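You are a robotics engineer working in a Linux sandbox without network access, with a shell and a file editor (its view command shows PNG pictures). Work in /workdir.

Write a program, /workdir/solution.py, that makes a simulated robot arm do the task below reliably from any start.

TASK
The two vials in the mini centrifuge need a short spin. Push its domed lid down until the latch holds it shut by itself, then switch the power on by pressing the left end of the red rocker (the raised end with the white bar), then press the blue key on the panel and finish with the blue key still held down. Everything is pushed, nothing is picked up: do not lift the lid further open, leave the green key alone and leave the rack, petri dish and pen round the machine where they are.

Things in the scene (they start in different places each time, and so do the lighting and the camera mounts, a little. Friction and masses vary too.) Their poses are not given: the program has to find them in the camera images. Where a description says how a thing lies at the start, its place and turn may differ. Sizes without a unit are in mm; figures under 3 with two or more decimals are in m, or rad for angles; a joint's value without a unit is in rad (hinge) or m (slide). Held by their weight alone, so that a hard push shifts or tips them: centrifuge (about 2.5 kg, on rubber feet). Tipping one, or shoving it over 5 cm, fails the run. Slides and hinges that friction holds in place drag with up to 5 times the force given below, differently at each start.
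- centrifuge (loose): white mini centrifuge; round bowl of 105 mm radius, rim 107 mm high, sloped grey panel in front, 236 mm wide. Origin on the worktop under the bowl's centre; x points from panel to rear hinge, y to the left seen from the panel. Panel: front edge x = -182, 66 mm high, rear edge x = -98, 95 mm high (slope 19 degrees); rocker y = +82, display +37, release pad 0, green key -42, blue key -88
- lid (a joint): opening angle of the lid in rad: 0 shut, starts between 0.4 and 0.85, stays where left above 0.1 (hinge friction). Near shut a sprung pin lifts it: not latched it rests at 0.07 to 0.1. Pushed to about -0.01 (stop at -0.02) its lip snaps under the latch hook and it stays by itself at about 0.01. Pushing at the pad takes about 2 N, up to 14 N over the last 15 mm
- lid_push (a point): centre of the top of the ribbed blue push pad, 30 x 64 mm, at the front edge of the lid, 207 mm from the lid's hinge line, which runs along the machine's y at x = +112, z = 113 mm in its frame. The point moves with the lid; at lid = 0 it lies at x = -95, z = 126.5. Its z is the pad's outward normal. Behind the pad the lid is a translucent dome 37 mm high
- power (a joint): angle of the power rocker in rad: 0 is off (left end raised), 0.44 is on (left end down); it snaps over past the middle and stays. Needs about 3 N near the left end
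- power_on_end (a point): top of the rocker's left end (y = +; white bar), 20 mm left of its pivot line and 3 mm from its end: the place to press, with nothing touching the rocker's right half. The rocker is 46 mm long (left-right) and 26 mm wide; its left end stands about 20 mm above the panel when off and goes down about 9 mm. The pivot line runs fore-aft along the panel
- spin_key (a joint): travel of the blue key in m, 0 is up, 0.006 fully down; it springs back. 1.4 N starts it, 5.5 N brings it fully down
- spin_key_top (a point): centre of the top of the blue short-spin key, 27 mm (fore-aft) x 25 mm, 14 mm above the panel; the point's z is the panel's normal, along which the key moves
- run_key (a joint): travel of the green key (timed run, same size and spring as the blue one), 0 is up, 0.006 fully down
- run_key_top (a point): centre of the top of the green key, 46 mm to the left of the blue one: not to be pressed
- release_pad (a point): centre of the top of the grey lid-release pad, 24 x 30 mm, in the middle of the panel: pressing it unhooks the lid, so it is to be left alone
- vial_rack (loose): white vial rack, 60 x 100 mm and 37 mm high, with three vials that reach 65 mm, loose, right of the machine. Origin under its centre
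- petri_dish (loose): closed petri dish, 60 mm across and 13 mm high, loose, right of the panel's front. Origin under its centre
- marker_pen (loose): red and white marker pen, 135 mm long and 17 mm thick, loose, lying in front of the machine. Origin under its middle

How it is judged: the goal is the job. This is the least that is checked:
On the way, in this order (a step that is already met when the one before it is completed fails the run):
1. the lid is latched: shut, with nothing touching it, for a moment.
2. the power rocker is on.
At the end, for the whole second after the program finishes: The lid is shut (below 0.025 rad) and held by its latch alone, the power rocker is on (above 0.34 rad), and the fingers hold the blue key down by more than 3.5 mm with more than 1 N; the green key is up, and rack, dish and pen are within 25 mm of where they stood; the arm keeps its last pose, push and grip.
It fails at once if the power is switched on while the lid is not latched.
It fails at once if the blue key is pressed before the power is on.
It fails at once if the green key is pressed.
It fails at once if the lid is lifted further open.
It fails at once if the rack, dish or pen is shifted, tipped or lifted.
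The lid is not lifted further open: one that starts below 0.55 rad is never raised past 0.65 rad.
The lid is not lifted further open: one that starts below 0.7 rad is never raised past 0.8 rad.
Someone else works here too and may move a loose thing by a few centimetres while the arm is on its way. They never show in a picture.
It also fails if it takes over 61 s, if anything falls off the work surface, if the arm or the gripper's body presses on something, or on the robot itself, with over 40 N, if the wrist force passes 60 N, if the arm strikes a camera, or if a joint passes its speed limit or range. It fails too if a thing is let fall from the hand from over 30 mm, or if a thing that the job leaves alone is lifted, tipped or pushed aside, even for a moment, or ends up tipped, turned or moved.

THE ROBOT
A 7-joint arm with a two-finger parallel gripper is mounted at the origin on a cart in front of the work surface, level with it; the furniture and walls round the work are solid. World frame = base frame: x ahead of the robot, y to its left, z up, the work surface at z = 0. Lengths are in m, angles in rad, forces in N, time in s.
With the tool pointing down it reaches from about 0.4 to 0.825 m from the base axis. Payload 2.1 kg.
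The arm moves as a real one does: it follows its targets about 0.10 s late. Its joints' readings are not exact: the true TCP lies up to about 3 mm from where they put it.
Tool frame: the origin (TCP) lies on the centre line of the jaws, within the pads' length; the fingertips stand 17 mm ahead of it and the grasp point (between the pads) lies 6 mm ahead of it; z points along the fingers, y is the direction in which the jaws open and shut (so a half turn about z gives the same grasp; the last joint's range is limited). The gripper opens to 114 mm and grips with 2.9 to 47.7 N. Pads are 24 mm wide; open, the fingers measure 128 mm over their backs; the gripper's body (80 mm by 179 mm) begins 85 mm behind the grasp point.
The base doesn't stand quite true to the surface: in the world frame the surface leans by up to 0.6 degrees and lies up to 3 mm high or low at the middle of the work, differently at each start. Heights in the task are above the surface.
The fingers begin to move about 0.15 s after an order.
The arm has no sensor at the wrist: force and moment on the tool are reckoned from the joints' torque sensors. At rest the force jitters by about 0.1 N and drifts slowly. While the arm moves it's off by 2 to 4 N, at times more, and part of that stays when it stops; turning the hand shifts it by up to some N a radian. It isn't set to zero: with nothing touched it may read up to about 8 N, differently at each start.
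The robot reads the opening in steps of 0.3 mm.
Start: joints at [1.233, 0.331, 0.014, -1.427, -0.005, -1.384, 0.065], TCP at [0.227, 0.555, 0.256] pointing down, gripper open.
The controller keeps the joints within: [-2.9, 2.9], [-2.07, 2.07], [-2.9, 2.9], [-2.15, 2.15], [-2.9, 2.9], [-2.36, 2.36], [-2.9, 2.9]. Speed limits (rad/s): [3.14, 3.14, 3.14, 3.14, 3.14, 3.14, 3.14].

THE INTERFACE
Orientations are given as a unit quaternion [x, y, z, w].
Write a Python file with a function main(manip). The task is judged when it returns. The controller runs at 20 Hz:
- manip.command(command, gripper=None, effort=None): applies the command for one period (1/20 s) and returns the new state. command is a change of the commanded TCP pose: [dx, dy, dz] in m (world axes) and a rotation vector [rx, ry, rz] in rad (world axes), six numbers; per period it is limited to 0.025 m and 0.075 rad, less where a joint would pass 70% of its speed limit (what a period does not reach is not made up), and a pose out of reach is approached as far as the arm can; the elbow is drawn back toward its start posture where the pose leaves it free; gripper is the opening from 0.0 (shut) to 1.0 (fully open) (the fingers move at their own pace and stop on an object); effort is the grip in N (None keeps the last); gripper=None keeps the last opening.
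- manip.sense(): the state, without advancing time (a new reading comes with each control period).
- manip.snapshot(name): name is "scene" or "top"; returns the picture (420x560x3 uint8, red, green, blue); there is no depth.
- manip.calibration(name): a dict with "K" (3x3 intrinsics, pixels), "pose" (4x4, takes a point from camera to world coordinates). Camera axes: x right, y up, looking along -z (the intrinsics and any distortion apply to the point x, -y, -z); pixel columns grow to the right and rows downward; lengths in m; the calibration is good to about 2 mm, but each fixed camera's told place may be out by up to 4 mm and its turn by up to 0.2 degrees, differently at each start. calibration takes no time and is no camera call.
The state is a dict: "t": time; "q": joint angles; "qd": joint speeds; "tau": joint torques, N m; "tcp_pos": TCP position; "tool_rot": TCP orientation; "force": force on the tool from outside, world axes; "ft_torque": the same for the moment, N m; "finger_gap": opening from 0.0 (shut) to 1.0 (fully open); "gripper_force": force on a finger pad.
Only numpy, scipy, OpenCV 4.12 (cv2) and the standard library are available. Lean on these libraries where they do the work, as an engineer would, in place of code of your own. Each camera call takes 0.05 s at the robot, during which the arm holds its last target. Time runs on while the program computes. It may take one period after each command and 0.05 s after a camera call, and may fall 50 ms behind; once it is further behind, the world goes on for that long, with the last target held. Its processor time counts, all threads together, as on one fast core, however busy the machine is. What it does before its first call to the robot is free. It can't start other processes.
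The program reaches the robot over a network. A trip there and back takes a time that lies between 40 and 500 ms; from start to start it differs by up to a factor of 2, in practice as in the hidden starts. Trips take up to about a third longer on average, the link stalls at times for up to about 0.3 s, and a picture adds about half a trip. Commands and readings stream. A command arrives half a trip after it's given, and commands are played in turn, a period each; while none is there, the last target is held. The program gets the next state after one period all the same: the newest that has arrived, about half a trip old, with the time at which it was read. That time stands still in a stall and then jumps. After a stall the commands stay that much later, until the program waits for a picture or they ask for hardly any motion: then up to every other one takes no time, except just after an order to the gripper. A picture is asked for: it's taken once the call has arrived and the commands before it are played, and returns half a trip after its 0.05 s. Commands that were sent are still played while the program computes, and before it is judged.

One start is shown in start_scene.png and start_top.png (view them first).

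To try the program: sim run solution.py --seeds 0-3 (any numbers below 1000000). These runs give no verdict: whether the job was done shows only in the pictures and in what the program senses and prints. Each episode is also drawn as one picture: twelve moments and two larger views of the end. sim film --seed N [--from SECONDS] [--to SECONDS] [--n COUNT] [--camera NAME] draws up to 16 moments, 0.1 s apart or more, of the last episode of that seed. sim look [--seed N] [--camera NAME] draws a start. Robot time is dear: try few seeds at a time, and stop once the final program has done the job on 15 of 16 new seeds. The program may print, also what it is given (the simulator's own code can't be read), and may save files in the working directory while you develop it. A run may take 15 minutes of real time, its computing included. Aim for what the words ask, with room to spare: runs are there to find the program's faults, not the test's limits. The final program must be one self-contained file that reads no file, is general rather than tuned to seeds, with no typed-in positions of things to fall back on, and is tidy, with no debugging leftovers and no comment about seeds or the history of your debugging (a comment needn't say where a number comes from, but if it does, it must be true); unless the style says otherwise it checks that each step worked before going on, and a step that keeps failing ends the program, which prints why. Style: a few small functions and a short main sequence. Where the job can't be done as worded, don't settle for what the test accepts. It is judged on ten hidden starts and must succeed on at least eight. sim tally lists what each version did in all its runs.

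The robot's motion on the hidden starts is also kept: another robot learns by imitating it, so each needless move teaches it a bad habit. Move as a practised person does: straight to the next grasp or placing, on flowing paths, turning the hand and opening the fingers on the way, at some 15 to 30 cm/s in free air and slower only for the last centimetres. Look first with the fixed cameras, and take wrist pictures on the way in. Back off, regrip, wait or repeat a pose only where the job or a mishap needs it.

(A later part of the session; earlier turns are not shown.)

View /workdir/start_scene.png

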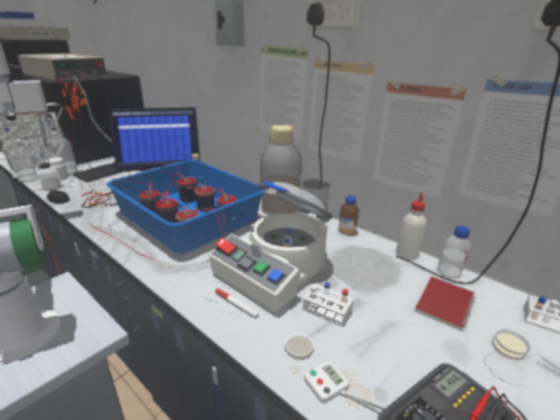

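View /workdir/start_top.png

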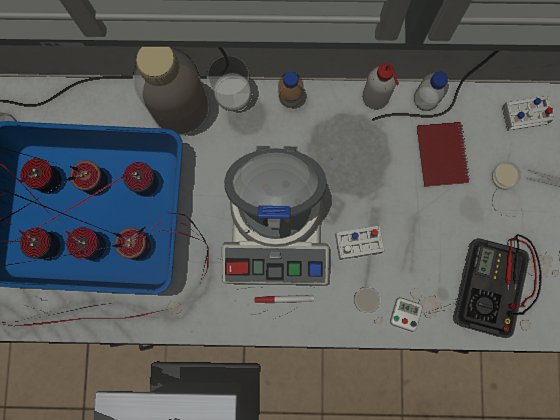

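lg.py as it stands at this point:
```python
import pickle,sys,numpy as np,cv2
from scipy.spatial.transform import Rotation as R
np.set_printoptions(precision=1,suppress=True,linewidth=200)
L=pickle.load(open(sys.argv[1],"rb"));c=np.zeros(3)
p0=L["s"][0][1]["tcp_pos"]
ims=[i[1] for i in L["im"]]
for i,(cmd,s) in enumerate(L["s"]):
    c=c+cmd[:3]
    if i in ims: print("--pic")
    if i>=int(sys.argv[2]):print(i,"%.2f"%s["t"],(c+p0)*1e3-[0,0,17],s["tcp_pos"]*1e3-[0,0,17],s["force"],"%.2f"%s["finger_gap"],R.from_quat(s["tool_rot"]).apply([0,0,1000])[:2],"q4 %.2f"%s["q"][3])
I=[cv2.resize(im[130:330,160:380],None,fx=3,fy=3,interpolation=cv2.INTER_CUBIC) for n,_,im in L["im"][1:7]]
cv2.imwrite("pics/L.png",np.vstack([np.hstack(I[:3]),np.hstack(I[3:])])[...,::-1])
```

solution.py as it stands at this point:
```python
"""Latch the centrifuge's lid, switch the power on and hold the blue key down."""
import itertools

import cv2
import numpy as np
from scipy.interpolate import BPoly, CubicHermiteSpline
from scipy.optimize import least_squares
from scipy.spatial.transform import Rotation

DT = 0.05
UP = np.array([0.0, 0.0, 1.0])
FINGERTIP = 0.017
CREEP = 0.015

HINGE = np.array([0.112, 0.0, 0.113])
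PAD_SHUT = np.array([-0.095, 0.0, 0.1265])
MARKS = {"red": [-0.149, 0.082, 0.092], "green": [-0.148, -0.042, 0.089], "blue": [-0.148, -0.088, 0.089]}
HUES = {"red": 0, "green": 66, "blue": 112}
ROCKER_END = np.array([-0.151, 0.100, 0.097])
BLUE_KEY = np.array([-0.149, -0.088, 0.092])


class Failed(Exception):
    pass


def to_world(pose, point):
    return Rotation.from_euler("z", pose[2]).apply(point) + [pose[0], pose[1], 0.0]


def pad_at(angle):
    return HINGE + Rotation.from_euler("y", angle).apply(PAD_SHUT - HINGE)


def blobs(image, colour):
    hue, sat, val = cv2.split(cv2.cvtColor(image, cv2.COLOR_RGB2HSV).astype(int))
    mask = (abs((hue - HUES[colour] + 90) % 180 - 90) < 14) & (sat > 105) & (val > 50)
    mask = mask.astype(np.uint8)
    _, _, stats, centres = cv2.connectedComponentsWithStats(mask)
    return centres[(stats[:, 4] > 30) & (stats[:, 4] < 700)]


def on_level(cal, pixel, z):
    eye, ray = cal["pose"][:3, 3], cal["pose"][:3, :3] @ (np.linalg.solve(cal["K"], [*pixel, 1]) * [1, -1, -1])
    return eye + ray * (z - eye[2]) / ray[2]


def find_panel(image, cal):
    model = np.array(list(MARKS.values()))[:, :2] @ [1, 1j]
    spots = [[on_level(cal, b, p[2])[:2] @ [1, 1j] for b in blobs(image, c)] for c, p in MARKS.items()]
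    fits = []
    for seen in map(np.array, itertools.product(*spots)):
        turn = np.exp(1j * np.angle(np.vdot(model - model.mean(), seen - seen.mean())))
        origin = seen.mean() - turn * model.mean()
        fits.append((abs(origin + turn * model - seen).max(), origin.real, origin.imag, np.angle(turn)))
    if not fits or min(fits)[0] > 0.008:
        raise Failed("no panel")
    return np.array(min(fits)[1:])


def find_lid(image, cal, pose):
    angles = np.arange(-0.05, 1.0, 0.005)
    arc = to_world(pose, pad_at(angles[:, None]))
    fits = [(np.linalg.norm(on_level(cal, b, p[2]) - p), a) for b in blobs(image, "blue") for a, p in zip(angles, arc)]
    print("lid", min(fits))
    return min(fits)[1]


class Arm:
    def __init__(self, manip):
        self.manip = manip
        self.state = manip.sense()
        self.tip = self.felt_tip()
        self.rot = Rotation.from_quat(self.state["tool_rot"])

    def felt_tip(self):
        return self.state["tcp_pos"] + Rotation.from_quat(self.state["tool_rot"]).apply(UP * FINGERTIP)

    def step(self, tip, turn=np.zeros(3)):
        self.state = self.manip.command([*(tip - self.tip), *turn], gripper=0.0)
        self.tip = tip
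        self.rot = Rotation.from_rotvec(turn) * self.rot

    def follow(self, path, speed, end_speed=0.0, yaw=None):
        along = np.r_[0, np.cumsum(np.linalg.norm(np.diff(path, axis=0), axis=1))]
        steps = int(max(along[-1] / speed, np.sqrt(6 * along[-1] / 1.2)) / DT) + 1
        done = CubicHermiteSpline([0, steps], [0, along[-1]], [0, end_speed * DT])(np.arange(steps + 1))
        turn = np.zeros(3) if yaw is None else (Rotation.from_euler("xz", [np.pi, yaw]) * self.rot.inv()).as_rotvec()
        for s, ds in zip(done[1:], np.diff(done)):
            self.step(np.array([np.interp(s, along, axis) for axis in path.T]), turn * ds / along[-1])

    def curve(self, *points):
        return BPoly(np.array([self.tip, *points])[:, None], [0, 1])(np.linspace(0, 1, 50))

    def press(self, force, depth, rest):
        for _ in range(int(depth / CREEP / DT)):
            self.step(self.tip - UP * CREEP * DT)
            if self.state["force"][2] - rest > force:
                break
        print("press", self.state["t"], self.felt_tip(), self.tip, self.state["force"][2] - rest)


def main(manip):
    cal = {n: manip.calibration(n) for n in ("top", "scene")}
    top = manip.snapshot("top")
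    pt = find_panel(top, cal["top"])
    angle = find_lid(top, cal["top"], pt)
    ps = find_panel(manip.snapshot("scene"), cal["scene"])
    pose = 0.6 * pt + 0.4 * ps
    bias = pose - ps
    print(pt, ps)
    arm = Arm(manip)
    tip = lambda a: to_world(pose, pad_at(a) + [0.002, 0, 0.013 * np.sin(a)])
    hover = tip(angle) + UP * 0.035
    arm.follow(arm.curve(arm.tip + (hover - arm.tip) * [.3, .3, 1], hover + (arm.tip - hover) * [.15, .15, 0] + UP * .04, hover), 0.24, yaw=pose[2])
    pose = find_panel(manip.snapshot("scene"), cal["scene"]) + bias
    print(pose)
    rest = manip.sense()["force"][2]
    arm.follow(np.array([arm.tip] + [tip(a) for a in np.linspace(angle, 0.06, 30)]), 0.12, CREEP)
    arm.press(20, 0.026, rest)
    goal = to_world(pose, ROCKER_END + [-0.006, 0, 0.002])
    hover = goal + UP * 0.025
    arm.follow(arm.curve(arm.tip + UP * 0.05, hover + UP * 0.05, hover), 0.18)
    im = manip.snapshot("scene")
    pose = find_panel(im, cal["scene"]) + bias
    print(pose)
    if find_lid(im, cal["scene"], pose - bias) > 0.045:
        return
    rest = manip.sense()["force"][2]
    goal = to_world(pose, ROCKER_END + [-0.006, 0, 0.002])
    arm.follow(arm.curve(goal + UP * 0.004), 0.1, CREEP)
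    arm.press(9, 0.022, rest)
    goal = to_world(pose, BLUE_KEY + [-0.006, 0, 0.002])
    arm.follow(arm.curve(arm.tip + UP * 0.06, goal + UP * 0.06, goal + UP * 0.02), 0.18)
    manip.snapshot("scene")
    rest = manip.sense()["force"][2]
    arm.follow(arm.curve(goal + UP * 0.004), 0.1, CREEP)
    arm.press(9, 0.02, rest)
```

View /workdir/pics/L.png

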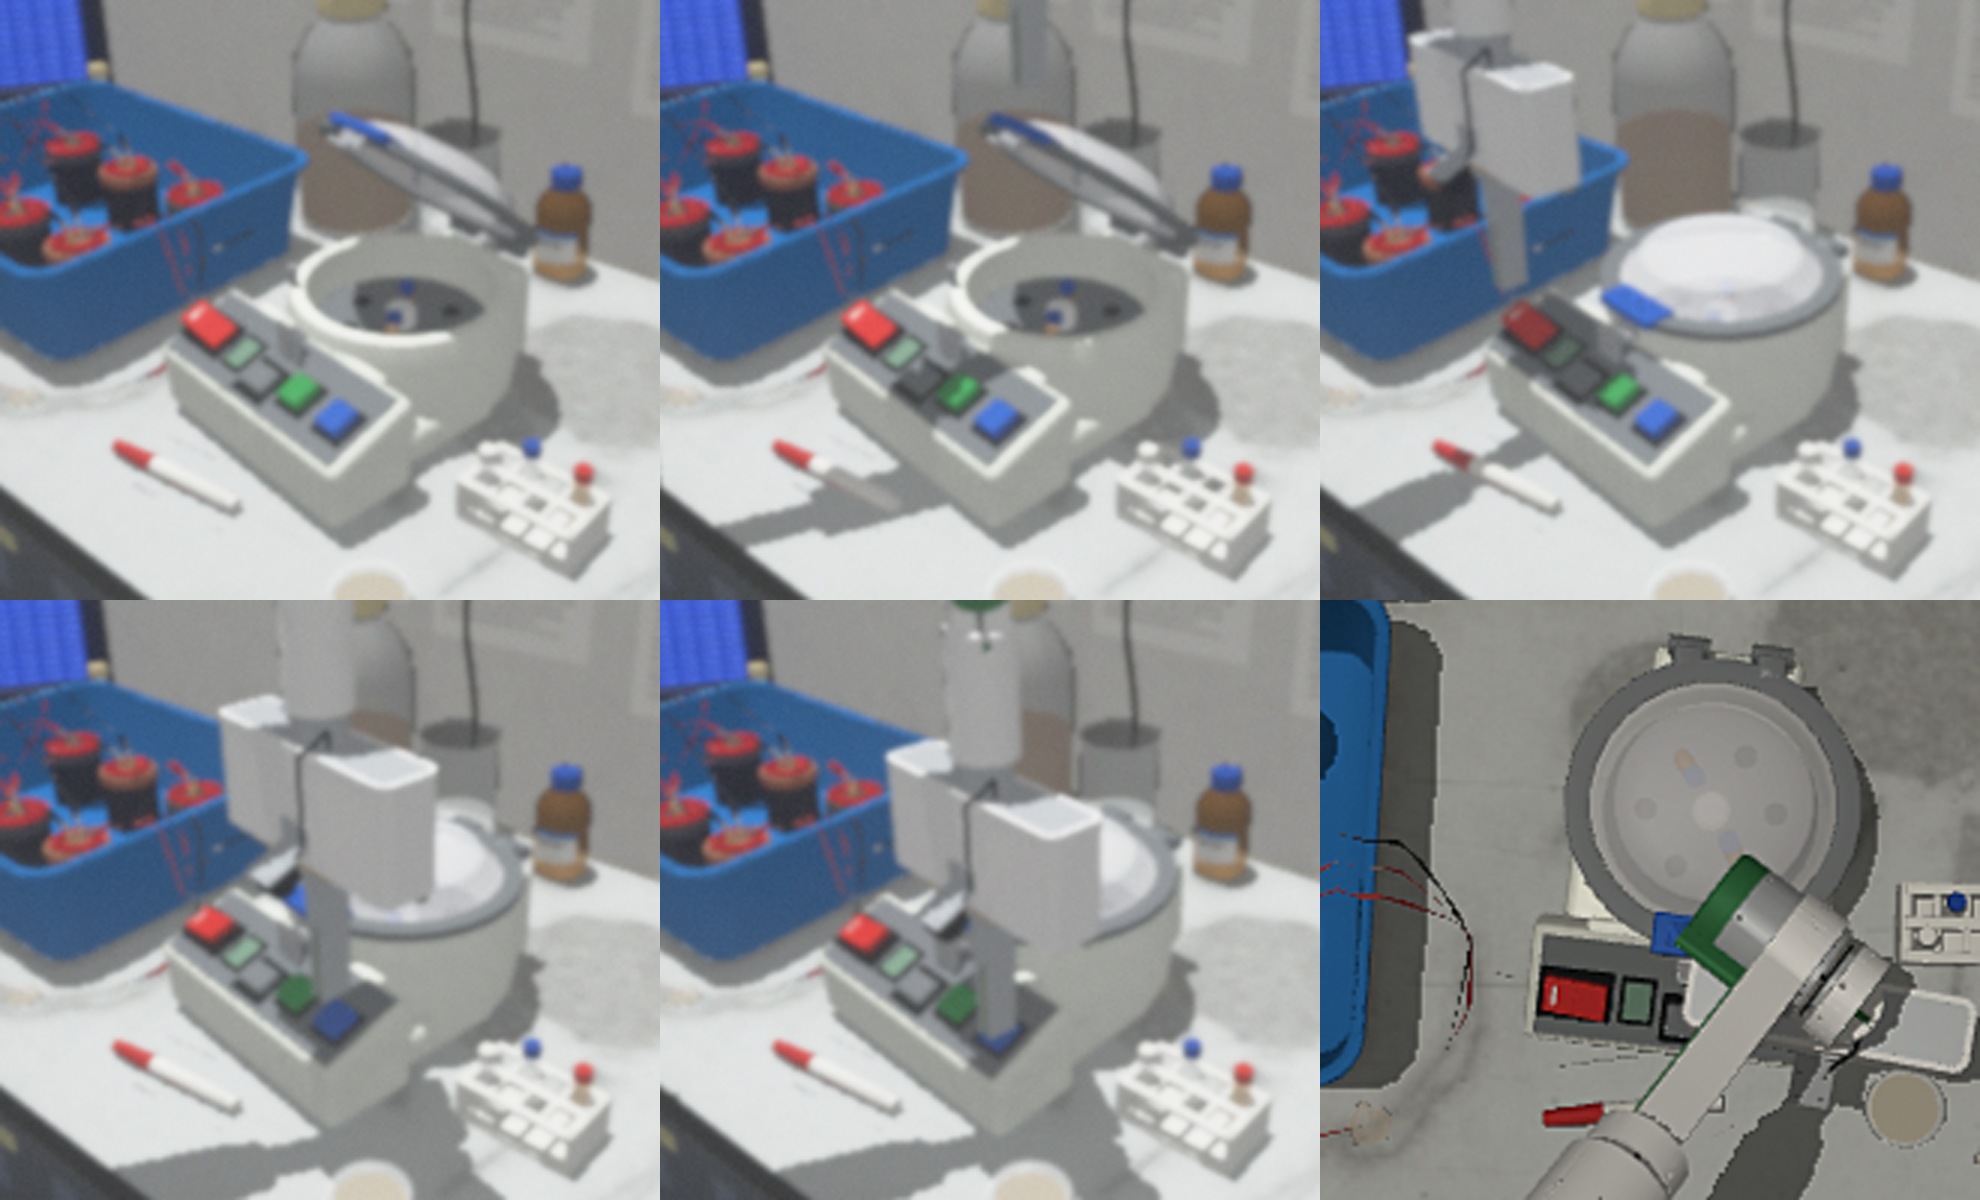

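```bash
cd /workdir; cat > solution.py <<'E'
"""Latch the centrifuge's lid, switch the power on and hold the blue key down.

Everything is pushed with the shut fingertips, the tool pointing down. The fixed cameras give
the machine's pose (x, y, yaw) from its coloured controls; each push ends on force.
"""
import itertools

import cv2
import numpy as np
from scipy.interpolate import BPoly
from scipy.spatial.transform import Rotation

DT = 0.05
UP = np.array([0.0, 0.0, 1.0])
FINGERTIP = 0.017  # ahead of the TCP
FREE_SPEED, LID_SPEED, CREEP_SPEED, ACCELERATION = 0.29, 0.16, 0.025, 0.7

# Points in the machine's frame.
HINGE = np.array([0.112, 0.0, 0.113])
PAD_SHUT = np.array([-0.095, 0.0, 0.1265])
CONTROLS = {"red": (-0.149, 0.082, 0.092), "green": (-0.148, -0.042, 0.089), "blue": (-0.148, -0.088, 0.089)}
# Fingertip centre with the control fully down; its rear edge is what meets the sloped top.
ROCKER_DOWN = np.array([-0.156, 0.101, 0.091])
KEY_DOWN = np.array([-0.155, -0.088, 0.085])

HUES = {"red": 0, "green": 66, "blue": 112}
LID_STOP, LID_LATCHED_BELOW = -0.02, 0.045


class Failed(Exception):
    """A step could not be done."""


def to_world(pose, points):
    return Rotation.from_euler("z", pose[2]).apply(points) + [pose[0], pose[1], 0.0]


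def pad_at(angle):
    """Centre of the lid's push pad in the machine's frame."""
    return HINGE + Rotation.from_euler("y", angle).apply(PAD_SHUT - HINGE)


def tip_on_pad(pose, angle):
    """Where the fingertip is when it rests on the raised front edge of the pad."""
    return to_world(pose, pad_at(angle) + [0.002, 0.0, 0.013 * np.sin(max(angle, 0.0))])


def blobs(image, colour):
    """Pixel centres of the key-sized patches of one colour."""
    hue, saturation, value = cv2.split(cv2.cvtColor(image, cv2.COLOR_RGB2HSV).astype(int))
    mask = (abs((hue - HUES[colour] + 90) % 180 - 90) < 14) & (saturation > 105) & (value > 45)
    _, _, stats, centres = cv2.connectedComponentsWithStats(mask.astype(np.uint8))
    area = stats[:, cv2.CC_STAT_AREA]
    return centres[(area > 30) & (area < 700)]


def on_level(camera, pixel, z):
    """The point at height z that is seen at a pixel, as x + iy."""
    eye = camera["pose"][:3, 3]
    ray = camera["pose"][:3, :3] @ (np.linalg.solve(camera["K"], [*pixel, 1.0]) * [1, -1, -1])
    return complex(*(eye + ray * (z - eye[2]) / ray[2])[:2])


def find_machine(image, camera):
    """Pose that fits a red, a green and a blue patch to the panel's controls."""
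    model = np.array([complex(x, y) for x, y, _ in CONTROLS.values()])
    spots = [[on_level(camera, b, z) for b in blobs(image, colour)] for colour, (_, _, z) in CONTROLS.items()]
    fits = []
    for seen in map(np.array, itertools.product(*spots)):
        yaw = np.angle(np.vdot(model - model.mean(), seen - seen.mean()))
        offsets = seen - model * np.exp(1j * yaw)
        origin = offsets.mean()
        fits.append((abs(offsets - origin).max(), origin.real, origin.imag, yaw))
    if not fits or min(fits)[0] > 0.008:
        raise Failed("the centrifuge's controls are not in sight")
    return np.array(min(fits)[1:])


def find_lid(image, camera, pose):
    """Lid angle that puts the push pad on a blue patch."""
    angles = np.arange(-0.05, 1.0, 0.005)
    arc = to_world(pose, pad_at(angles))
    fits = [(abs(on_level(camera, b, z) - complex(x, y)), angle)
            for b in blobs(image, "blue") for angle, (x, y, z) in zip(angles, arc)]
    if not fits or min(fits)[0] > 0.015:
        raise Failed("the lid's push pad is not in sight")
    return min(fits)[1]


class Machine:
    """The centrifuge as last seen: first by both cameras, then by the one the arm leaves clear."""

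    def __init__(self, manip):
        self.manip = manip
        image, camera = manip.snapshot("top"), manip.calibration("top")
        from_top = find_machine(image, camera)
        self.lid = find_lid(image, camera, from_top)
        self.camera = manip.calibration("scene")
        from_scene = find_machine(manip.snapshot("scene"), self.camera)
        self.scene_bias = (from_top - from_scene) * [0.6, 0.6, 1.0]
        self.pose = from_scene + self.scene_bias

    def look(self, at_lid=False):
        image = self.manip.snapshot("scene")
        from_scene = find_machine(image, self.camera)
        self.pose = from_scene + self.scene_bias
        if at_lid:
            self.lid = find_lid(image, self.camera, from_scene)


class Arm:
    """Moves the fingertip; `tip` and `rot` are the commanded pose."""

    def __init__(self, manip):
        self.manip = manip
        self.state = manip.sense()
        self.tip = self.sensed_tip()
        self.rot = Rotation.from_quat(self.state["tool_rot"])
        self.forces = []

    def sensed_tip(self):
        return self.state["tcp_pos"] + Rotation.from_quat(self.state["tool_rot"]).apply(UP * FINGERTIP)

    def step(self, tip, turn=(0.0, 0.0, 0.0)):
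        self.state = self.manip.command([*(tip - self.tip), *turn], gripper=0.0)
        self.tip, self.rot = tip, Rotation.from_rotvec(turn) * self.rot
        self.forces.append(self.state["force"][2])

    def curve(self, *controls):
        """Bezier curve from the fingertip to the last control point."""
        return BPoly(np.array([self.tip, *controls])[:, None], [0, 1])(np.linspace(0, 1, 50))

    def follow(self, path, yaw, speed=FREE_SPEED, end_speed=0.0):
        """Run along a path, turning the hand to the given yaw on the way."""
        along = np.r_[0, np.cumsum(np.linalg.norm(np.diff(path, axis=0), axis=1))]
        s = np.linspace(0, along[-1], 400)
        v = np.minimum(speed, np.sqrt(np.minimum(2 * ACCELERATION * s, 2 * ACCELERATION * s[::-1] + end_speed**2)))
        times = np.r_[0, np.cumsum(2 * np.diff(s) / (v[1:] + v[:-1]))]
        done = np.interp(np.linspace(0, times[-1], int(times[-1] / DT) + 2), times, s)
        turn = (Rotation.from_euler("xz", [np.pi, yaw]) * self.rot.inv()).as_rotvec()
        for distance, advance in zip(done[1:], np.diff(done)):
            self.step(np.array([np.interp(distance, along, axis) for axis in path.T]), turn * advance / along[-1])

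    def press(self, force, floor):
        """Creep down until the load has risen by `force`; give the height there, or None at `floor`."""
        unloaded = np.median(self.forces[-8:])
        while self.tip[2] > floor:
            load = np.mean(self.forces[-2:]) - unloaded
            if load > force:
                print("  press t %.2f base %.1f" % (self.state["t"], unloaded), np.round(1e3 * self.sensed_tip(), 1), np.round(1e3 * (self.sensed_tip() - self.tip), 1))  # DBG
                return self.sensed_tip()[2]
            self.step(self.tip - UP * CREEP_SPEED * DT * np.clip(1 - load / force, 0.3, 1.0))
        return None


def reach_lid(arm, machine):
    """Go to just above the push pad and see whether the machine is still in the same place."""
    hover = tip_on_pad(machine.pose, machine.lid) + 0.035 * UP
    way = hover - arm.tip
    arm.follow(arm.curve(arm.tip + way * [0.3, 0.3, 1.0], hover - way * [0.15, 0.15, 0.0] + 0.03 * UP, hover),
               machine.pose[2])
    machine.look()


def latch_lid(arm, machine):
    """Swing the lid down to its stop and check it from above the rocker.

    Gives how much higher than its nominal height the arm felt the machine to be.
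    """
    for force in (17, 23, 29):
        print("pose", machine.pose.round(4), "lid %.3f" % machine.lid, machine.scene_bias.round(4))  # DBG
        reach_lid(arm, machine)
        print("pose", machine.pose.round(4))  # DBG
        pose, start = machine.pose, max(machine.lid, 0.1)
        arc = [tip_on_pad(pose, angle) for angle in np.linspace(start, 0.06, 30)]
        lead_in = arm.curve(arc[0] + 0.035 * UP, tip_on_pad(pose, start + 0.06), arc[0])
        arm.follow(np.vstack([lead_in, arc[1:]]), pose[2], LID_SPEED, CREEP_SPEED)
        nominal = pad_at(LID_STOP)[2]
        stop = arm.press(force, floor=nominal - 0.016)
        hover = to_world(pose, ROCKER_DOWN) + 0.035 * UP
        arm.follow(arm.curve(arm.tip + 0.045 * UP, hover + 0.03 * UP, hover), pose[2])
        machine.look(at_lid=True)
        print("pose", machine.pose.round(4), "lid %.3f" % machine.lid)  # DBG
        if stop is not None and machine.lid < LID_LATCHED_BELOW:
            return stop - nominal
    raise Failed("the lid does not stay shut")


def push_control(arm, machine, name, point, rise):
    """Push a control on the panel until it bottoms out at the height where it should."""
    for force in (8, 12):
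        goal = to_world(machine.pose, point) + rise * UP
        near = goal + 0.012 * UP
        arch = 0.25 * np.linalg.norm((goal - arm.tip)[:2])
        over = max(arm.tip[2], near[2]) + arch
        arm.follow(arm.curve([*arm.tip[:2], over], [*goal[:2], over], near), machine.pose[2], end_speed=CREEP_SPEED)
        stop = arm.press(force, floor=goal[2] - 0.012)
        print("  ", name, stop and round(1e3 * (stop - goal[2]), 1))  # DBG
        if stop is not None and -0.008 < stop - goal[2] < 0.005:
            return
        arm.follow(arm.curve(goal + 0.035 * UP), machine.pose[2])
        machine.look()
    raise Failed(f"the {name} does not go down as it should")


def main(manip):
    try:
        machine, arm = Machine(manip), Arm(manip)
        rise = latch_lid(arm, machine)
        push_control(arm, machine, "power rocker", ROCKER_DOWN, rise)
        push_control(arm, machine, "blue key", KEY_DOWN, rise)
    except Failed as reason:
        print("Stopped:", reason)
E
sed -i 's/ROCKER_DOWN = .*/ROCKER_DOWN = np.array([-0.156, 0.101, 0.090])/; s/KEY_DOWN = .*/KEY_DOWN = np.array([-0.155, -0.088, 0.084])/' solution.py
sed -i 's/        w.snapshot("scene"); w.snapshot("top")/        print("end force z", round(log["s"][-1][1]["force"][2],1)); w.snapshot("scene"); w.snapshot("top")/' wrap.txt
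cat solution.py wrap.txt > dbg.py; sim run dbg.py --seeds 1-4
```

```text
seed 1: ran (14.02 s)
  peaks (forces smoothed over 0.04 s; joint_speed as a share of its limit): {'wrist_N': 24.59, 'joint_speed': 0.24}
  printed:
    pose [ 0.5687 -0.2771 -0.0833] lid 0.535 [-0.0001  0.0063  0.0032]
    pose [ 0.569  -0.2767 -0.0789]
      press t 6.63 base 2.7 [ 478.4 -270.5  122.5] [ 0.9 -1.   9.5]
    pose [ 0.5687 -0.2774 -0.0841] lid -0.000
      press t 9.11 base 1.7 [ 422.4 -163.5   88.8] [0.7 0.2 7.8]
       power rocker -1.4
      press t 11.55 base 0.1 [ 407.1 -354.    83.3] [ 0.2 -1.9  7.6]
       blue key -0.9
    end force z 15.3
    data/r_0.3601_-0.2539.pkl
seed 2: ran (13.83 s)
  peaks (forces smoothed over 0.04 s; joint_speed as a share of its limit): {'wrist_N': 34.32, 'joint_speed': 0.24}
  printed:
    pose [ 0.5568 -0.2597 -0.1122] lid 0.630 [0.0061 0.0035 0.0119]
    pose [ 0.5565 -0.26   -0.1126]
      press t 6.74 base 1.5 [ 465.6 -252.1  121.6] [ 0.3 -2.4 10.2]
    pose [ 0.5562 -0.26   -0.1057] lid 0.005
      press t 9.17 base -1.4 [ 412.4 -144.8   89.9] [ 0.7 -1.7  6. ]
       power rocker 0.6
      press t 11.32 base -2.6 [ 394.8 -333.5   83.2] [ 2.1 -2.3  5.8]
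       blue key -0.0
    end force z 11.3
    data/r_0.3298_-0.2717.pkl
seed 3: ran (13.37 s)
  peaks (forces smoothed over 0.04 s; joint_speed as a share of its limit): {'wrist_N': 27.2, 'joint_speed': 0.21}
  printed:
    pose [ 0.5931 -0.2535 -0.483 ] lid 0.445 [0.0039 0.0018 0.0036]
    pose [ 0.593  -0.2537 -0.4822]
      press t 6.16 base 6.1 [ 512.  -209.6  120.1] [0.3 1.5 6.8]
    pose [ 0.5922 -0.2554 -0.4842] lid -0.025
      press t 8.61 base 1.0 [502.6 -91.5  88.7] [1.4 2.  5.4]
       power rocker 1.0
      press t 10.91 base 0.6 [ 414.9 -261.5   80.1] [ 0.9 -0.3  4.8]
       blue key -1.6
    end force z 13.8
    data/r_0.3332_-0.2662.pkl
seed 4: ran (13.74 s)
  peaks (forces smoothed over 0.04 s; joint_speed as a share of its limit): {'wrist_N': 34.82, 'joint_speed': 0.22}
  printed:
    pose [ 0.5769 -0.2447 -0.333 ] lid 0.640 [-0.0021 -0.0023 -0.0088]
    pose [ 0.5767 -0.245  -0.3334]
      press t 6.40 base 1.7 [ 492.9 -216.6  125.3] [ 3.  -1.7 11.8]
    pose [ 0.5764 -0.2455 -0.3315] lid -0.005
      press t 8.92 base -0.8 [464.6 -99.5  93.1] [ 2.8 -0.3  4.9]
       power rocker 0.1
      press t 11.28 base 0.1 [ 403.6 -279.4   86.3] [ 2.4 -1.2  4.3]
       blue key -0.6
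    end force z 15.3
    data/r_0.3583_-0.2537.pkl
seed 1 drawn, picture: /workdir/pics/film_13_1.png
seed 2 drawn, picture: /workdir/pics/film_13_2.png
seed 3 drawn, picture: /workdir/pics/film_13_3.png
seed 4 drawn, picture: /workdir/pics/film_13_4.png
4 run
```

```bash
cd /workdir; cat > sheet.py <<'E'
import pickle,sys,numpy as np,cv2,glob,os
from scipy.spatial.transform import Rotation as R
import solution as S
n=int(sys.argv[1]);fs=sorted(glob.glob("data/r_*.pkl"),key=os.path.getmtime)[-n:]
rows=[]
def proj(cal,P):
    pc=(P-cal["pose"][:3,3])@cal["pose"][:3,:3]*[1,-1,-1];uv=pc@cal["K"].T;return uv[...,:2]/uv[...,2:]
for f in fs:
    L=pickle.load(open(f,"rb"));row=[]
    for (nm,i,im) in L["im"][-3:]:
        cal=L["cal"][nm];pose=S.find_machine(L["im"][-3][2],L["cal"]["scene"])
        c=proj(cal,S.to_world(pose,[-.13,0,.1])).astype(int)
        w=cv2.resize(im[c[1]-42:c[1]+42,c[0]-60:c[0]+60],None,fx=4,fy=4,interpolation=cv2.INTER_CUBIC)
        row.append(cv2.convertScaleAbs(w,alpha=1.25))
    cv2.putText(row[0],f[7:-4],(5,20),0,.6,(255,255,0),2)
    rows.append(np.hstack(row))
for k in range(0,n,4):cv2.imwrite(f"pics/sheet{k//4}.png",np.vstack(rows[k:k+4])[...,::-1])
E
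python3 sheet.py 4; python3 lg.py data/r_0.3583_-0.2537.pkl 70 | head -75
```

View /workdir/pics/sheet0.png

```text
--pic
--pic
70 3.95 [ 538.  -231.5  277.4] [ 539.2 -231.2  291.5] [-3.9  6.7  0. ] 0.01 [-1.8 -4.3] q4 -1.30
71 3.97 [ 538.7 -231.8  270. ] [ 539.5 -231.2  291.3] [-3.3  6.6  0.3] 0.01 [-1.7 -4.4] q4 -1.30
72 3.97 [ 538.1 -231.6  262.3] [ 539.5 -231.2  291.3] [-3.3  6.6  0.3] 0.01 [-1.7 -4.4] q4 -1.30
73 3.97 [ 535.2 -230.6  255.3] [ 539.5 -231.2  291.3] [-3.3  6.6  0.3] 0.01 [-1.7 -4.4] q4 -1.30
74 3.97 [ 530.7 -229.   249.1] [ 539.5 -231.2  291.3] [-3.3  6.6  0.3] 0.01 [-1.7 -4.4] q4 -1.30
75 4.20 [ 526.5 -227.6  242.8] [ 543.2 -232.6  280.6] [-1.6  4.8  0.7] 0.01 [ 1.9 -6.6] q4 -1.31
76 4.26 [ 522.4 -226.2  236.3] [ 542.7 -232.7  280.2] [-1.   4.7  1.4] 0.01 [ 1.  -6.5] q4 -1.32
77 4.30 [ 518.6 -224.8  229.7] [ 542.7 -232.9  278.1] [-0.8  3.4  1.1] 0.01 [ 1.1 -6.6] q4 -1.32
78 4.36 [ 514.9 -223.6  223. ] [ 542.9 -233.   270.8] [-1.7  5.5  1.2] 0.01 [ 1.9 -6.8] q4 -1.33
79 4.40 [ 511.5 -222.4  216.1] [ 542.7 -233.1  263.9] [-1.6  6.3  0.7] 0.01 [ 2.5 -8. ] q4 -1.35
80 4.46 [ 508.4 -221.3  209.1] [ 538.8 -231.5  254.3] [-1.6  5.6  1.1] 0.01 [-2.2 -6.7] q4 -1.37
81 4.50 [ 505.4 -220.3  202. ] [ 535.3 -230.3  248.7] [0.6 5.7 1. ] 0.01 [-3.6 -6.3] q4 -1.39
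82 4.55 [ 502.7 -219.3  194.8] [ 530.7 -228.9  242.3] [-0.9  6.2  1.2] 0.01 [-5.2 -5.4] q4 -1.42
83 4.60 [ 500.2 -218.5  187.5] [ 526.6 -227.6  235.9] [-1.2  6.2  1. ] 0.01 [-5.4 -5.3] q4 -1.44
84 4.65 [ 498.  -217.7  180.1] [ 522.6 -226.3  229.4] [-0.2  5.4  1.6] 0.01 [-5.7 -5.5] q4 -1.46
85 4.70 [ 495.9 -217.   172.6] [ 518.9 -225.1  222.7] [-2.5  5.2  1.8] 0.01 [-5.9 -5.7] q4 -1.49
86 4.76 [ 494.2 -216.4  165.1] [ 514.9 -223.7  214.7] [-0.9  4.1  2.1] 0.01 [-6.1 -5.8] q4 -1.51
87 4.79 [ 492.6 -215.8  157.5] [ 512.7 -223.1  210. ] [-0.2  2.9  2.3] 0.01 [-6.2 -5.8] q4 -1.52
88 4.85 [ 491.4 -215.4  150.6] [ 509.1 -221.9  201.7] [-1.8  4.9  1.9] 0.01 [-6.3 -5.9] q4 -1.55
89 4.90 [ 490.7 -215.2  145.4] [ 506.4 -221.   194.5] [0.7 6.  0.6] 0.01 [-6.3 -6. ] q4 -1.57
90 4.95 [ 490.2 -215.   141.7] [ 503.8 -220.2  187.2] [-2.8  4.8  1.2] 0.01 [-6.4 -6. ] q4 -1.58
91 5.00 [ 489.9 -214.9  139.7] [ 501.5 -219.5  179.8] [-0.8  6.6  0.2] 0.01 [-6.4 -6.1] q4 -1.60
92 5.05 [ 489.9 -214.9  138.4] [ 499.5 -218.8  172.4] [-1.6  5.6  1.2] 0.01 [-6.1 -6.2] q4 -1.62
93 5.10 [ 489.9 -214.9  137.2] [ 497.9 -218.3  165.4] [-1.4  6.3  0.6] 0.01 [-4.7 -6.5] q4 -1.63
94 5.15 [ 489.9 -214.9  135.9] [ 496.5 -217.8  158.9] [-1.8  6.3  0.3] 0.01 [-2.9 -6.7] q4 -1.65
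95 5.21 [ 489.9 -214.9  134.7] [ 495.3 -217.4  152.1] [-0.3  5.1  2.1] 0.01 [-1.5 -6.8] q4 -1.66
96 5.26 [ 489.9 -214.9  133.4] [ 494.7 -217.   147.3] [-1.7  3.6  2.4] 0.01 [-0.8 -6.6] q4 -1.67
97 5.31 [ 489.9 -214.9  132.2] [ 494.3 -216.7  144.3] [-1.   4.5  4. ] 0.01 [-0.8 -6.6] q4 -1.68
98 5.34 [ 489.9 -214.9  131.1] [ 494.1 -216.6  143.3] [-1.6  4.7  4.1] 0.01 [-1.  -6.5] q4 -1.68
99 5.40 [ 489.9 -214.9  130. ] [ 493.9 -216.6  141.8] [-1.3  6.5  7.2] 0.01 [-1.5 -6.4] q4 -1.68
100 5.45 [ 489.9 -214.9  129. ] [ 493.6 -216.5  141. ] [-1.9  6.6  8.3] 0.01 [-2.7 -5.9] q4 -1.68
101 5.51 [ 489.9 -214.9  128.2] [ 493.7 -216.6  139.8] [-1.9  5.8  9.5] 0.01 [-2.4 -6.3] q4 -1.69
102 5.54 [ 489.9 -214.9  127.5] [ 493.6 -216.6  139. ] [-2.5  5.9  9.4] 0.01 [-2.7 -6.2] q4 -1.69
103 5.61 [ 489.9 -214.9  126.8] [ 493.5 -216.5  137.6] [-3.3  7.1 10.1] 0.01 [-3.1 -6.1] q4 -1.69
104 5.65 [ 489.9 -214.9  126.2] [ 493.4 -216.5  136.8] [-3.6  6.6 11.2] 0.01 [-3.3 -6. ] q4 -1.69
105 5.70 [ 489.9 -214.9  125.6] [ 493.4 -216.5  135.9] [-3.7  6.9  7.1] 0.01 [-3.5 -6. ] q4 -1.69
106 5.76 [ 489.9 -214.9  124.9] [ 493.2 -216.4  133.5] [-3.5  6.4  4.6] 0.01 [-3.2 -5.9] q4 -1.70
107 5.80 [ 489.9 -214.9  123.9] [ 493.2 -216.4  132.8] [-3.3  6.4  5.5] 0.01 [-3.2 -5.9] q4 -1.70
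108 5.86 [ 489.9 -214.9  122.9] [ 493.1 -216.4  131.7] [-2.1  5.4  6.2] 0.01 [-3.5 -5.8] q4 -1.70
109 5.91 [ 489.9 -214.9  122. ] [ 493.1 -216.4  130.7] [-3.6  6.2  5.7] 0.01 [-3.6 -5.8] q4 -1.70
110 5.94 [ 489.9 -214.9  121. ] [ 493.1 -216.4  130.2] [-4.   5.5  5.8] 0.01 [-3.8 -5.8] q4 -1.70
111 6.01 [ 489.9 -214.9  120.1] [ 493.1 -216.4  129.2] [-3.   5.8  4.9] 0.01 [-4.2 -5.7] q4 -1.71
112 6.05 [ 489.9 -214.9  119.1] [ 493.  -216.4  128.6] [-2.4  6.5  5. ] 0.01 [-4.4 -5.6] q4 -1.71
113 6.10 [ 489.9 -214.9  118.1] [ 493.  -216.4  127.8] [-2.6  5.8  4.9] 0.01 [-4.5 -5.6] q4 -1.71
114 6.15 [ 489.9 -214.9  117.1] [ 493.  -216.4  126.9] [-2.6  5.1  4.6] 0.01 [-4.5 -5.6] q4 -1.71
115 6.20 [ 489.9 -214.9  116.1] [ 492.9 -216.4  126. ] [-2.1  5.6  5.5] 0.01 [-4.5 -5.5] q4 -1.71
116 6.25 [ 489.9 -214.9  115.1] [ 492.9 -216.4  125.8] [-3.1  6.4 12.3] 0.01 [-4.9 -5.5] q4 -1.71
117 6.30 [ 489.9 -214.9  114.3] [ 492.9 -216.4  125.6] [-4.6  6.8 16.6] 0.01 [-5.4 -5.6] q4 -1.71
118 6.35 [ 489.9 -214.9  114. ] [ 493.  -216.5  125.4] [-5.8  6.4 20.6] 0.01 [-6.2 -6.4] q4 -1.71
119 6.40 [ 489.9 -214.9  113.6] [ 493.  -216.4  125.3] [-6.9  6.8 23.1] 0.01 [-7.3 -9.1] q4 -1.71
120 6.45 [ 489.9 -214.9  114.4] [ 493.  -216.4  125.2] [-7.8  8.4 26. ] 0.01 [ -7.8 -10. ] q4 -1.72
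121 6.51 [ 489.9 -214.7  116.8] [ 493.  -216.5  125.1] [-8.6  8.9 29. ] 0.01 [-7.  -9.4] q4 -1.72
122 6.56 [ 489.7 -213.8  120.7] [ 493.  -216.5  125. ] [-9.7  9.9 32. ] 0.01 [-6.8 -9.3] q4 -1.72
123 6.61 [ 489.2 -211.6  125.8] [ 493.  -216.5  124.9] [-10.1  10.2  34.1] 0.01 [-6.2 -8.9] q4 -1.72
124 6.66 [ 488.1 -207.1  131.4] [ 493.  -216.5  124.8] [-10.4   9.9  34.8] 0.01 [-4.9 -7.6] q4 -1.72
125 6.70 [ 486.5 -200.2  136.7] [ 492.9 -216.5  124.8] [-9.3  9.7 34.4] 0.01 [-3.3 -5.6] q4 -1.72
126 6.74 [ 484.3 -191.   141.1] [ 492.9 -216.6  124.8] [-8.5 10.5 33. ] 0.01 [-2.5 -4.9] q4 -1.72
127 6.81 [ 481.6 -179.7  144.5] [ 493.  -216.5  125.1] [-8.3  9.2 25.5] 0.01 [-2.8 -6.6] q4 -1.72
128 6.85 [ 478.5 -166.7  146.7] [ 493.  -216.4  125.6] [-5.4  7.  16.1] 0.01 [-2.3 -7.3] q4 -1.72
129 6.91 [ 475.3 -153.2  147.5] [ 493.  -216.3  126.3] [-0.2  3.4  1.3] 0.01 [ -3.1 -11.3] q4 -1.72
130 6.96 [ 472.2 -140.   146.9] [ 493.1 -215.7  129.2] [-0.7  0.7 -0. ] 0.01 [ -0.5 -15.9] q4 -1.72
131 7.01 [ 469.4 -128.4  145.3] [ 490.9 -211.2  133.8] [-3.   3.5  0.1] 0.01 [ -1.2 -12.5] q4 -1.73
132 7.05 [ 467.1 -118.5  142.8] [ 488.4 -203.2  137. ] [-0.4  5.9 -1.4] 0.01 [-2.  -4.2] q4 -1.73
133 7.10 [ 465.2 -110.5  139.6] [ 486.4 -193.3  141. ] [-1.7  4.9 -0.7] 0.01 [-3.1 -4. ] q4 -1.74
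134 7.15 [ 463.8 -104.5  135.8] [ 485.5 -180.6  144.2] [-1.3  2.5 -0.8] 0.01 [-0.8 -4.1] q4 -1.75
135 7.20 [ 462.9 -100.7  131.8] [ 483.3 -165.9  146.3] [-0.8  3.6 -1.1] 0.01 [-0.8 -2.9] q4 -1.77
136 7.25 [462.5 -99.  128.2] [ 480.4 -151.2  147.2] [-0.5  5.9 -0.7] 0.01 [-1.4 -1.6] q4 -1.79
137 7.30 [462.4 -98.5 125.8] [ 477.  -138.3  146.8] [-0.2  4.7 -0. ] 0.01 [-2.7 -1.5] q4 -1.80
138 7.36 [462.3 -98.5 125. ] [ 472.9 -124.9  145. ] [ 0.3  5.1 -0.2] 0.01 [-5.4 -0.9] q4 -1.82
--pic
139 7.72 [462.2 -98.7 124.5] [465.9 -98.8 127.9] [-1.5  5.6 -1.7] 0.01 [-1.3 -4.6] q4 -1.88
140 7.78 [462.1 -98.8 122.5] [466.3 -99.  127.9] [-1.   5.8 -2. ] 0.01 [-0.2 -5. ] q4 -1.88
141 7.83 [461.9 -99.  119.1] [466.5 -99.  127.7] [-0.4  5.7 -1.6] 0.01 [ 0.7 -5.2] q4 -1.88
Traceback (most recent call last):
  File "/workdir/lg.py", line 12, in <module>
    cv2.imwrite("pics/L.png",np.vstack([np.hstack(I[:3]),np.hstack(I[3:])])[...,::-1])
                             ~~~~~~~~~^^^^^^^^^^^^^^^^^^^^^^^^^^^^^^^^^^^^^
ValueError: all the input array dimensions except for the concatenation axis must match exactly, but along dimension 1, the array at index 0 has size 1980 and the array at index 1 has size 1320
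```

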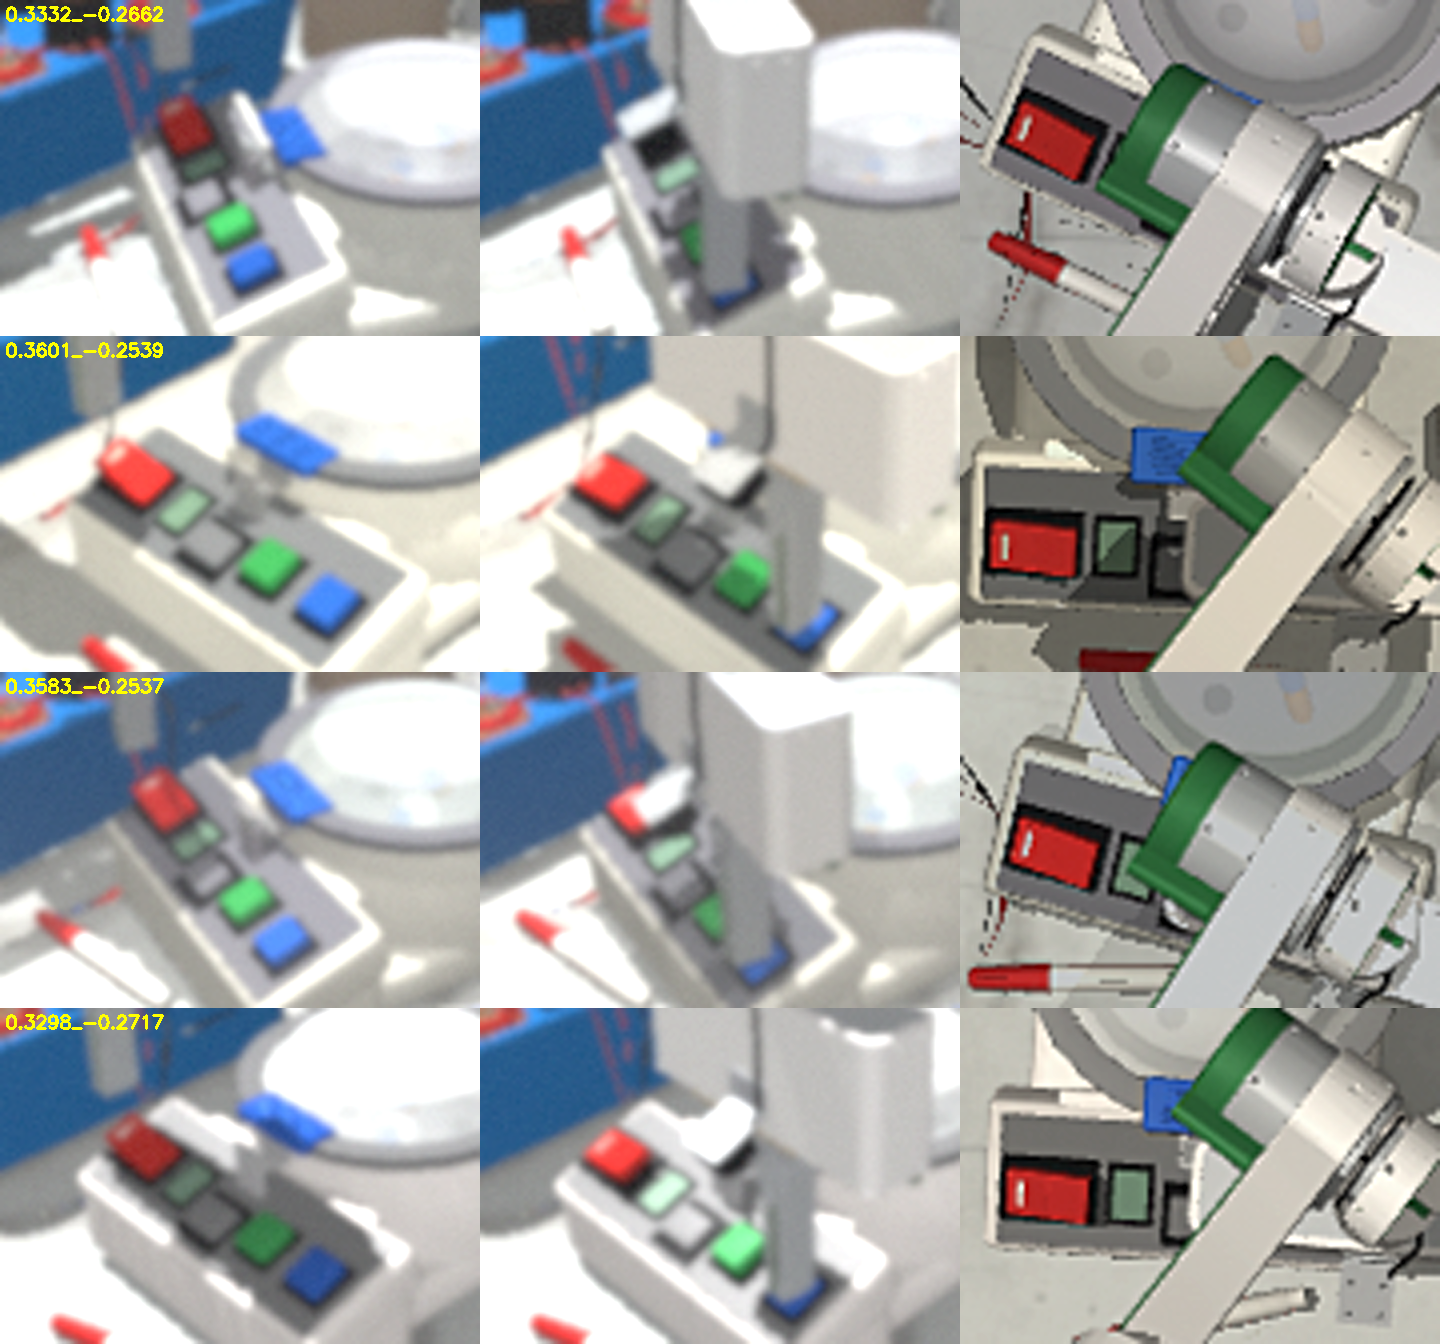

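```bash
cd /workdir; python3 - <<'E'
s=open("solution.py").read()
def r(a,b):
    global s
    assert a in s,a
    s=s.replace(a,b)
r("0.29, 0.16, 0.025, 0.7","0.29, 0.16, 0.017, 0.7")
r("-0.02, 0.045","-0.02, 0.03")
r("for force in (17, 23, 29)","for force in (18, 24, 30)")
r("np.linspace(start, 0.06, 30)","np.linspace(start, 0.045, 30)")
r("-0.008 < stop - goal[2] < 0.005","-0.008 < stop - goal[2] < 0.004")
r('''        self.state = manip.sense()
        self.tip = self.sensed_tip()
        self.rot = Rotation.from_quat(self.state["tool_rot"])
        self.forces = []
''','''        self.sync()
        self.rot = Rotation.from_quat(self.state["tool_rot"])
        self.forces = []

    def sync(self):
        """Take the resting arm's reading as the commanded position."""
        self.state = self.manip.sense()
        self.tip = self.sensed_tip()
''')
r('''        self.state = self.manip.command([*(tip - self.tip), *turn], gripper=0.0)
''','''        shut_fingers = None if self.forces else 0.0
        self.state = self.manip.command([*(tip - self.tip), *turn], gripper=shut_fingers)
''')
r('''        unloaded = np.median(self.forces[-8:])
''','''        unloaded, read_at = np.median(self.forces[-8:]), None
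''')
r('''            self.step(self.tip - UP * CREEP_SPEED * DT * np.clip(1 - load / force, 0.3, 1.0))
''','''            link_stalled, read_at = self.state["t"] == read_at, self.state["t"]
            speed = 0.0 if link_stalled else CREEP_SPEED * np.clip(1 - load / force, 0.4, 1.0)
            self.step(self.tip - speed * DT * UP)
''')
r('''               machine.pose[2])
    machine.look()
''','''               machine.pose[2])
    machine.look()
    arm.sync()
''')
r('''        machine.look(at_lid=True)
''','''        machine.look(at_lid=True)
        arm.sync()
''')
open("solution.py","w").write(s)
E
cat solution.py wrap.txt > dbg.py; sed 's/for force in (18, 24, 30)/for force in (3, 18, 30)/; s/np.linspace(start, 0.045, 30)/np.linspace(start, 0.045 if force>5 else 0.07, 30)/' dbg.py > weak.py; sim run weak.py --seeds 3;  sim run dbg.py --seeds 5-10
```

```text
seed 3: ran (8.62 s)
  peaks (forces smoothed over 0.04 s; joint_speed as a share of its limit): {'wrist_N': 12.08, 'joint_speed': 0.21}
  printed:
    pose [ 0.5931 -0.2535 -0.483 ] lid 0.445 [0.0039 0.0018 0.0036]
    pose [ 0.593  -0.2537 -0.4822]
      press t 5.15 base 6.0 [ 513.5 -209.   136.2] [1.6 2.3 1. ]
    Stopped: the lid's push pad is not in sight
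    end force z 3.0
    data/r_0.3332_-0.2662.pkl
seed 3 drawn, picture: /workdir/pics/film_14_3.png
1 run
seed 5: ran (14.62 s)
  peaks (forces smoothed over 0.04 s; joint_speed as a share of its limit): {'wrist_N': 23.24, 'joint_speed': 0.2}
  printed:
    pose [ 0.6334 -0.207   0.045 ] lid 0.440 [0.0011 0.0023 0.0066]
    pose [ 0.6334 -0.2071  0.045 ]
      press t 6.98 base 2.6 [ 543.3 -209.2  122. ] [2.  2.1 5. ]
    pose [ 0.633  -0.2073  0.0493] lid -0.000
      press t 9.56 base 1.1 [ 470.8 -113.9   89.3] [-1.4  0.2  1.4]
       power rocker -0.3
      press t 12.22 base 0.4 [ 482.5 -303.    80.8] [ 0.  -0.2  1.7]
       blue key -2.8
    end force z 16.5
    data/r_0.3238_-0.2686.pkl
seed 6: ran (10.5 s)
  peaks (forces smoothed over 0.04 s; joint_speed as a share of its limit): {'wrist_N': 25.3, 'joint_speed': 0.2}
  printed:
    pose [ 0.6196 -0.2037 -0.1582] lid 0.775 [-0.0015 -0.0036 -0.0003]
    pose [ 0.62   -0.2031 -0.1556]
      press t 7.03 base 3.9 [ 531.4 -185.3  127.1] [2.5 3.5 5.9]
    Stopped: the lid's push pad is not in sight
    end force z 2.0
    data/r_0.3428_-0.2775.pkl
seed 7: ran (9.96 s)
  peaks (forces smoothed over 0.04 s; joint_speed as a share of its limit): {'wrist_N': 21.68, 'joint_speed': 0.2}
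  printed:
    pose [ 0.6221 -0.189  -0.0384] lid 0.520 [0.0028 0.0014 0.0077]
    pose [ 0.622  -0.1891 -0.0356]
      press t 6.53 base 3.0 [ 532.1 -183.7  124.9] [2.2 2.1 5.1]
    Stopped: the lid's push pad is not in sight
    end force z -0.1
    data/r_0.3429_-0.2567.pkl
seed 8: ran (15.0 s)
  peaks (forces smoothed over 0.04 s; joint_speed as a share of its limit): {'wrist_N': 28.2, 'joint_speed': 0.21}
  printed:
    pose [ 0.5823 -0.2271 -0.0838] lid 0.730 [-0.001  -0.0005 -0.0061]
    pose [ 0.5822 -0.227  -0.0841]
      press t 7.35 base 7.9 [ 487.  -221.1  122. ] [-3.3 -1.8  6.9]
    pose [ 0.5819 -0.227  -0.0791] lid -0.030
      press t 9.81 base 3.8 [ 433.  -113.9   89. ] [-1.4  0.   1.4]
       power rocker -0.6
      press t 12.37 base 2.5 [ 419.1 -303.5   83.4] [-1.3 -1.1  2.5]
       blue key -0.2
    end force z 16.9
    data/r_0.3276_-0.2471.pkl
seed 9: ran (15.42 s, 0.05 s of it while the program computed)
  peaks (forces smoothed over 0.04 s; joint_speed as a share of its limit): {'wrist_N': 25.21, 'joint_speed': 0.22}
  printed:
    pose [ 0.6694 -0.2463  0.2669] lid 0.675 [ 0.0063  0.0009 -0.0089]
    pose [ 0.6692 -0.2464  0.2664]
      press t 7.62 base 2.8 [ 581.5 -269.6  121.5] [1.2 1.1 6.9]
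    pose [ 0.6689 -0.2461  0.2693] lid -0.000
      press t 10.37 base -0.7 [ 489.7 -191.9   88.5] [-1.9 -1.7  2.7]
       power rocker -0.7
      press t 12.93 base -1.1 [ 543.  -375.3   84. ] [ 0.1 -3.1  3.1]
       blue key 0.8
    end force z 6.8
    data/r_0.3299_-0.2563.pkl
seed 10: ran (15.19 s, 0.05 s of it while the program computed)
  peaks (forces smoothed over 0.04 s; joint_speed as a share of its limit): {'wrist_N': 27.24, 'joint_speed': 0.22}
  printed:
    pose [ 0.5986 -0.2752 -0.5113] lid 0.610 [-0.0022 -0.002   0.0008]
    pose [ 0.5984 -0.2756 -0.513 ]
      press t 6.85 base 5.8 [ 521.2 -229.3  124.9] [3.  1.  7.7]
    pose [ 0.5978 -0.2767 -0.5109] lid -0.000
      press t 9.74 base 3.9 [ 511.3 -109.8   90. ] [0.2 2.5 1. ]
       power rocker -2.6
      press t 12.66 base 3.9 [ 418.3 -280.9   84.8] [-1.2 -3.3  1.8]
       blue key -1.8
    end force z 22.3
    data/r_0.3462_-0.2639.pkl
seed 5 drawn, picture: /workdir/pics/film_20_5.png
seed 6 drawn, picture: /workdir/pics/film_20_6.png
seed 7 drawn, picture: /workdir/pics/film_20_7.png
seed 8 drawn, picture: /workdir/pics/film_20_8.png
seed 9 drawn, picture: /workdir/pics/film_20_9.png
seed 10 drawn, picture: /workdir/pics/film_20_10.png
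6 run
```

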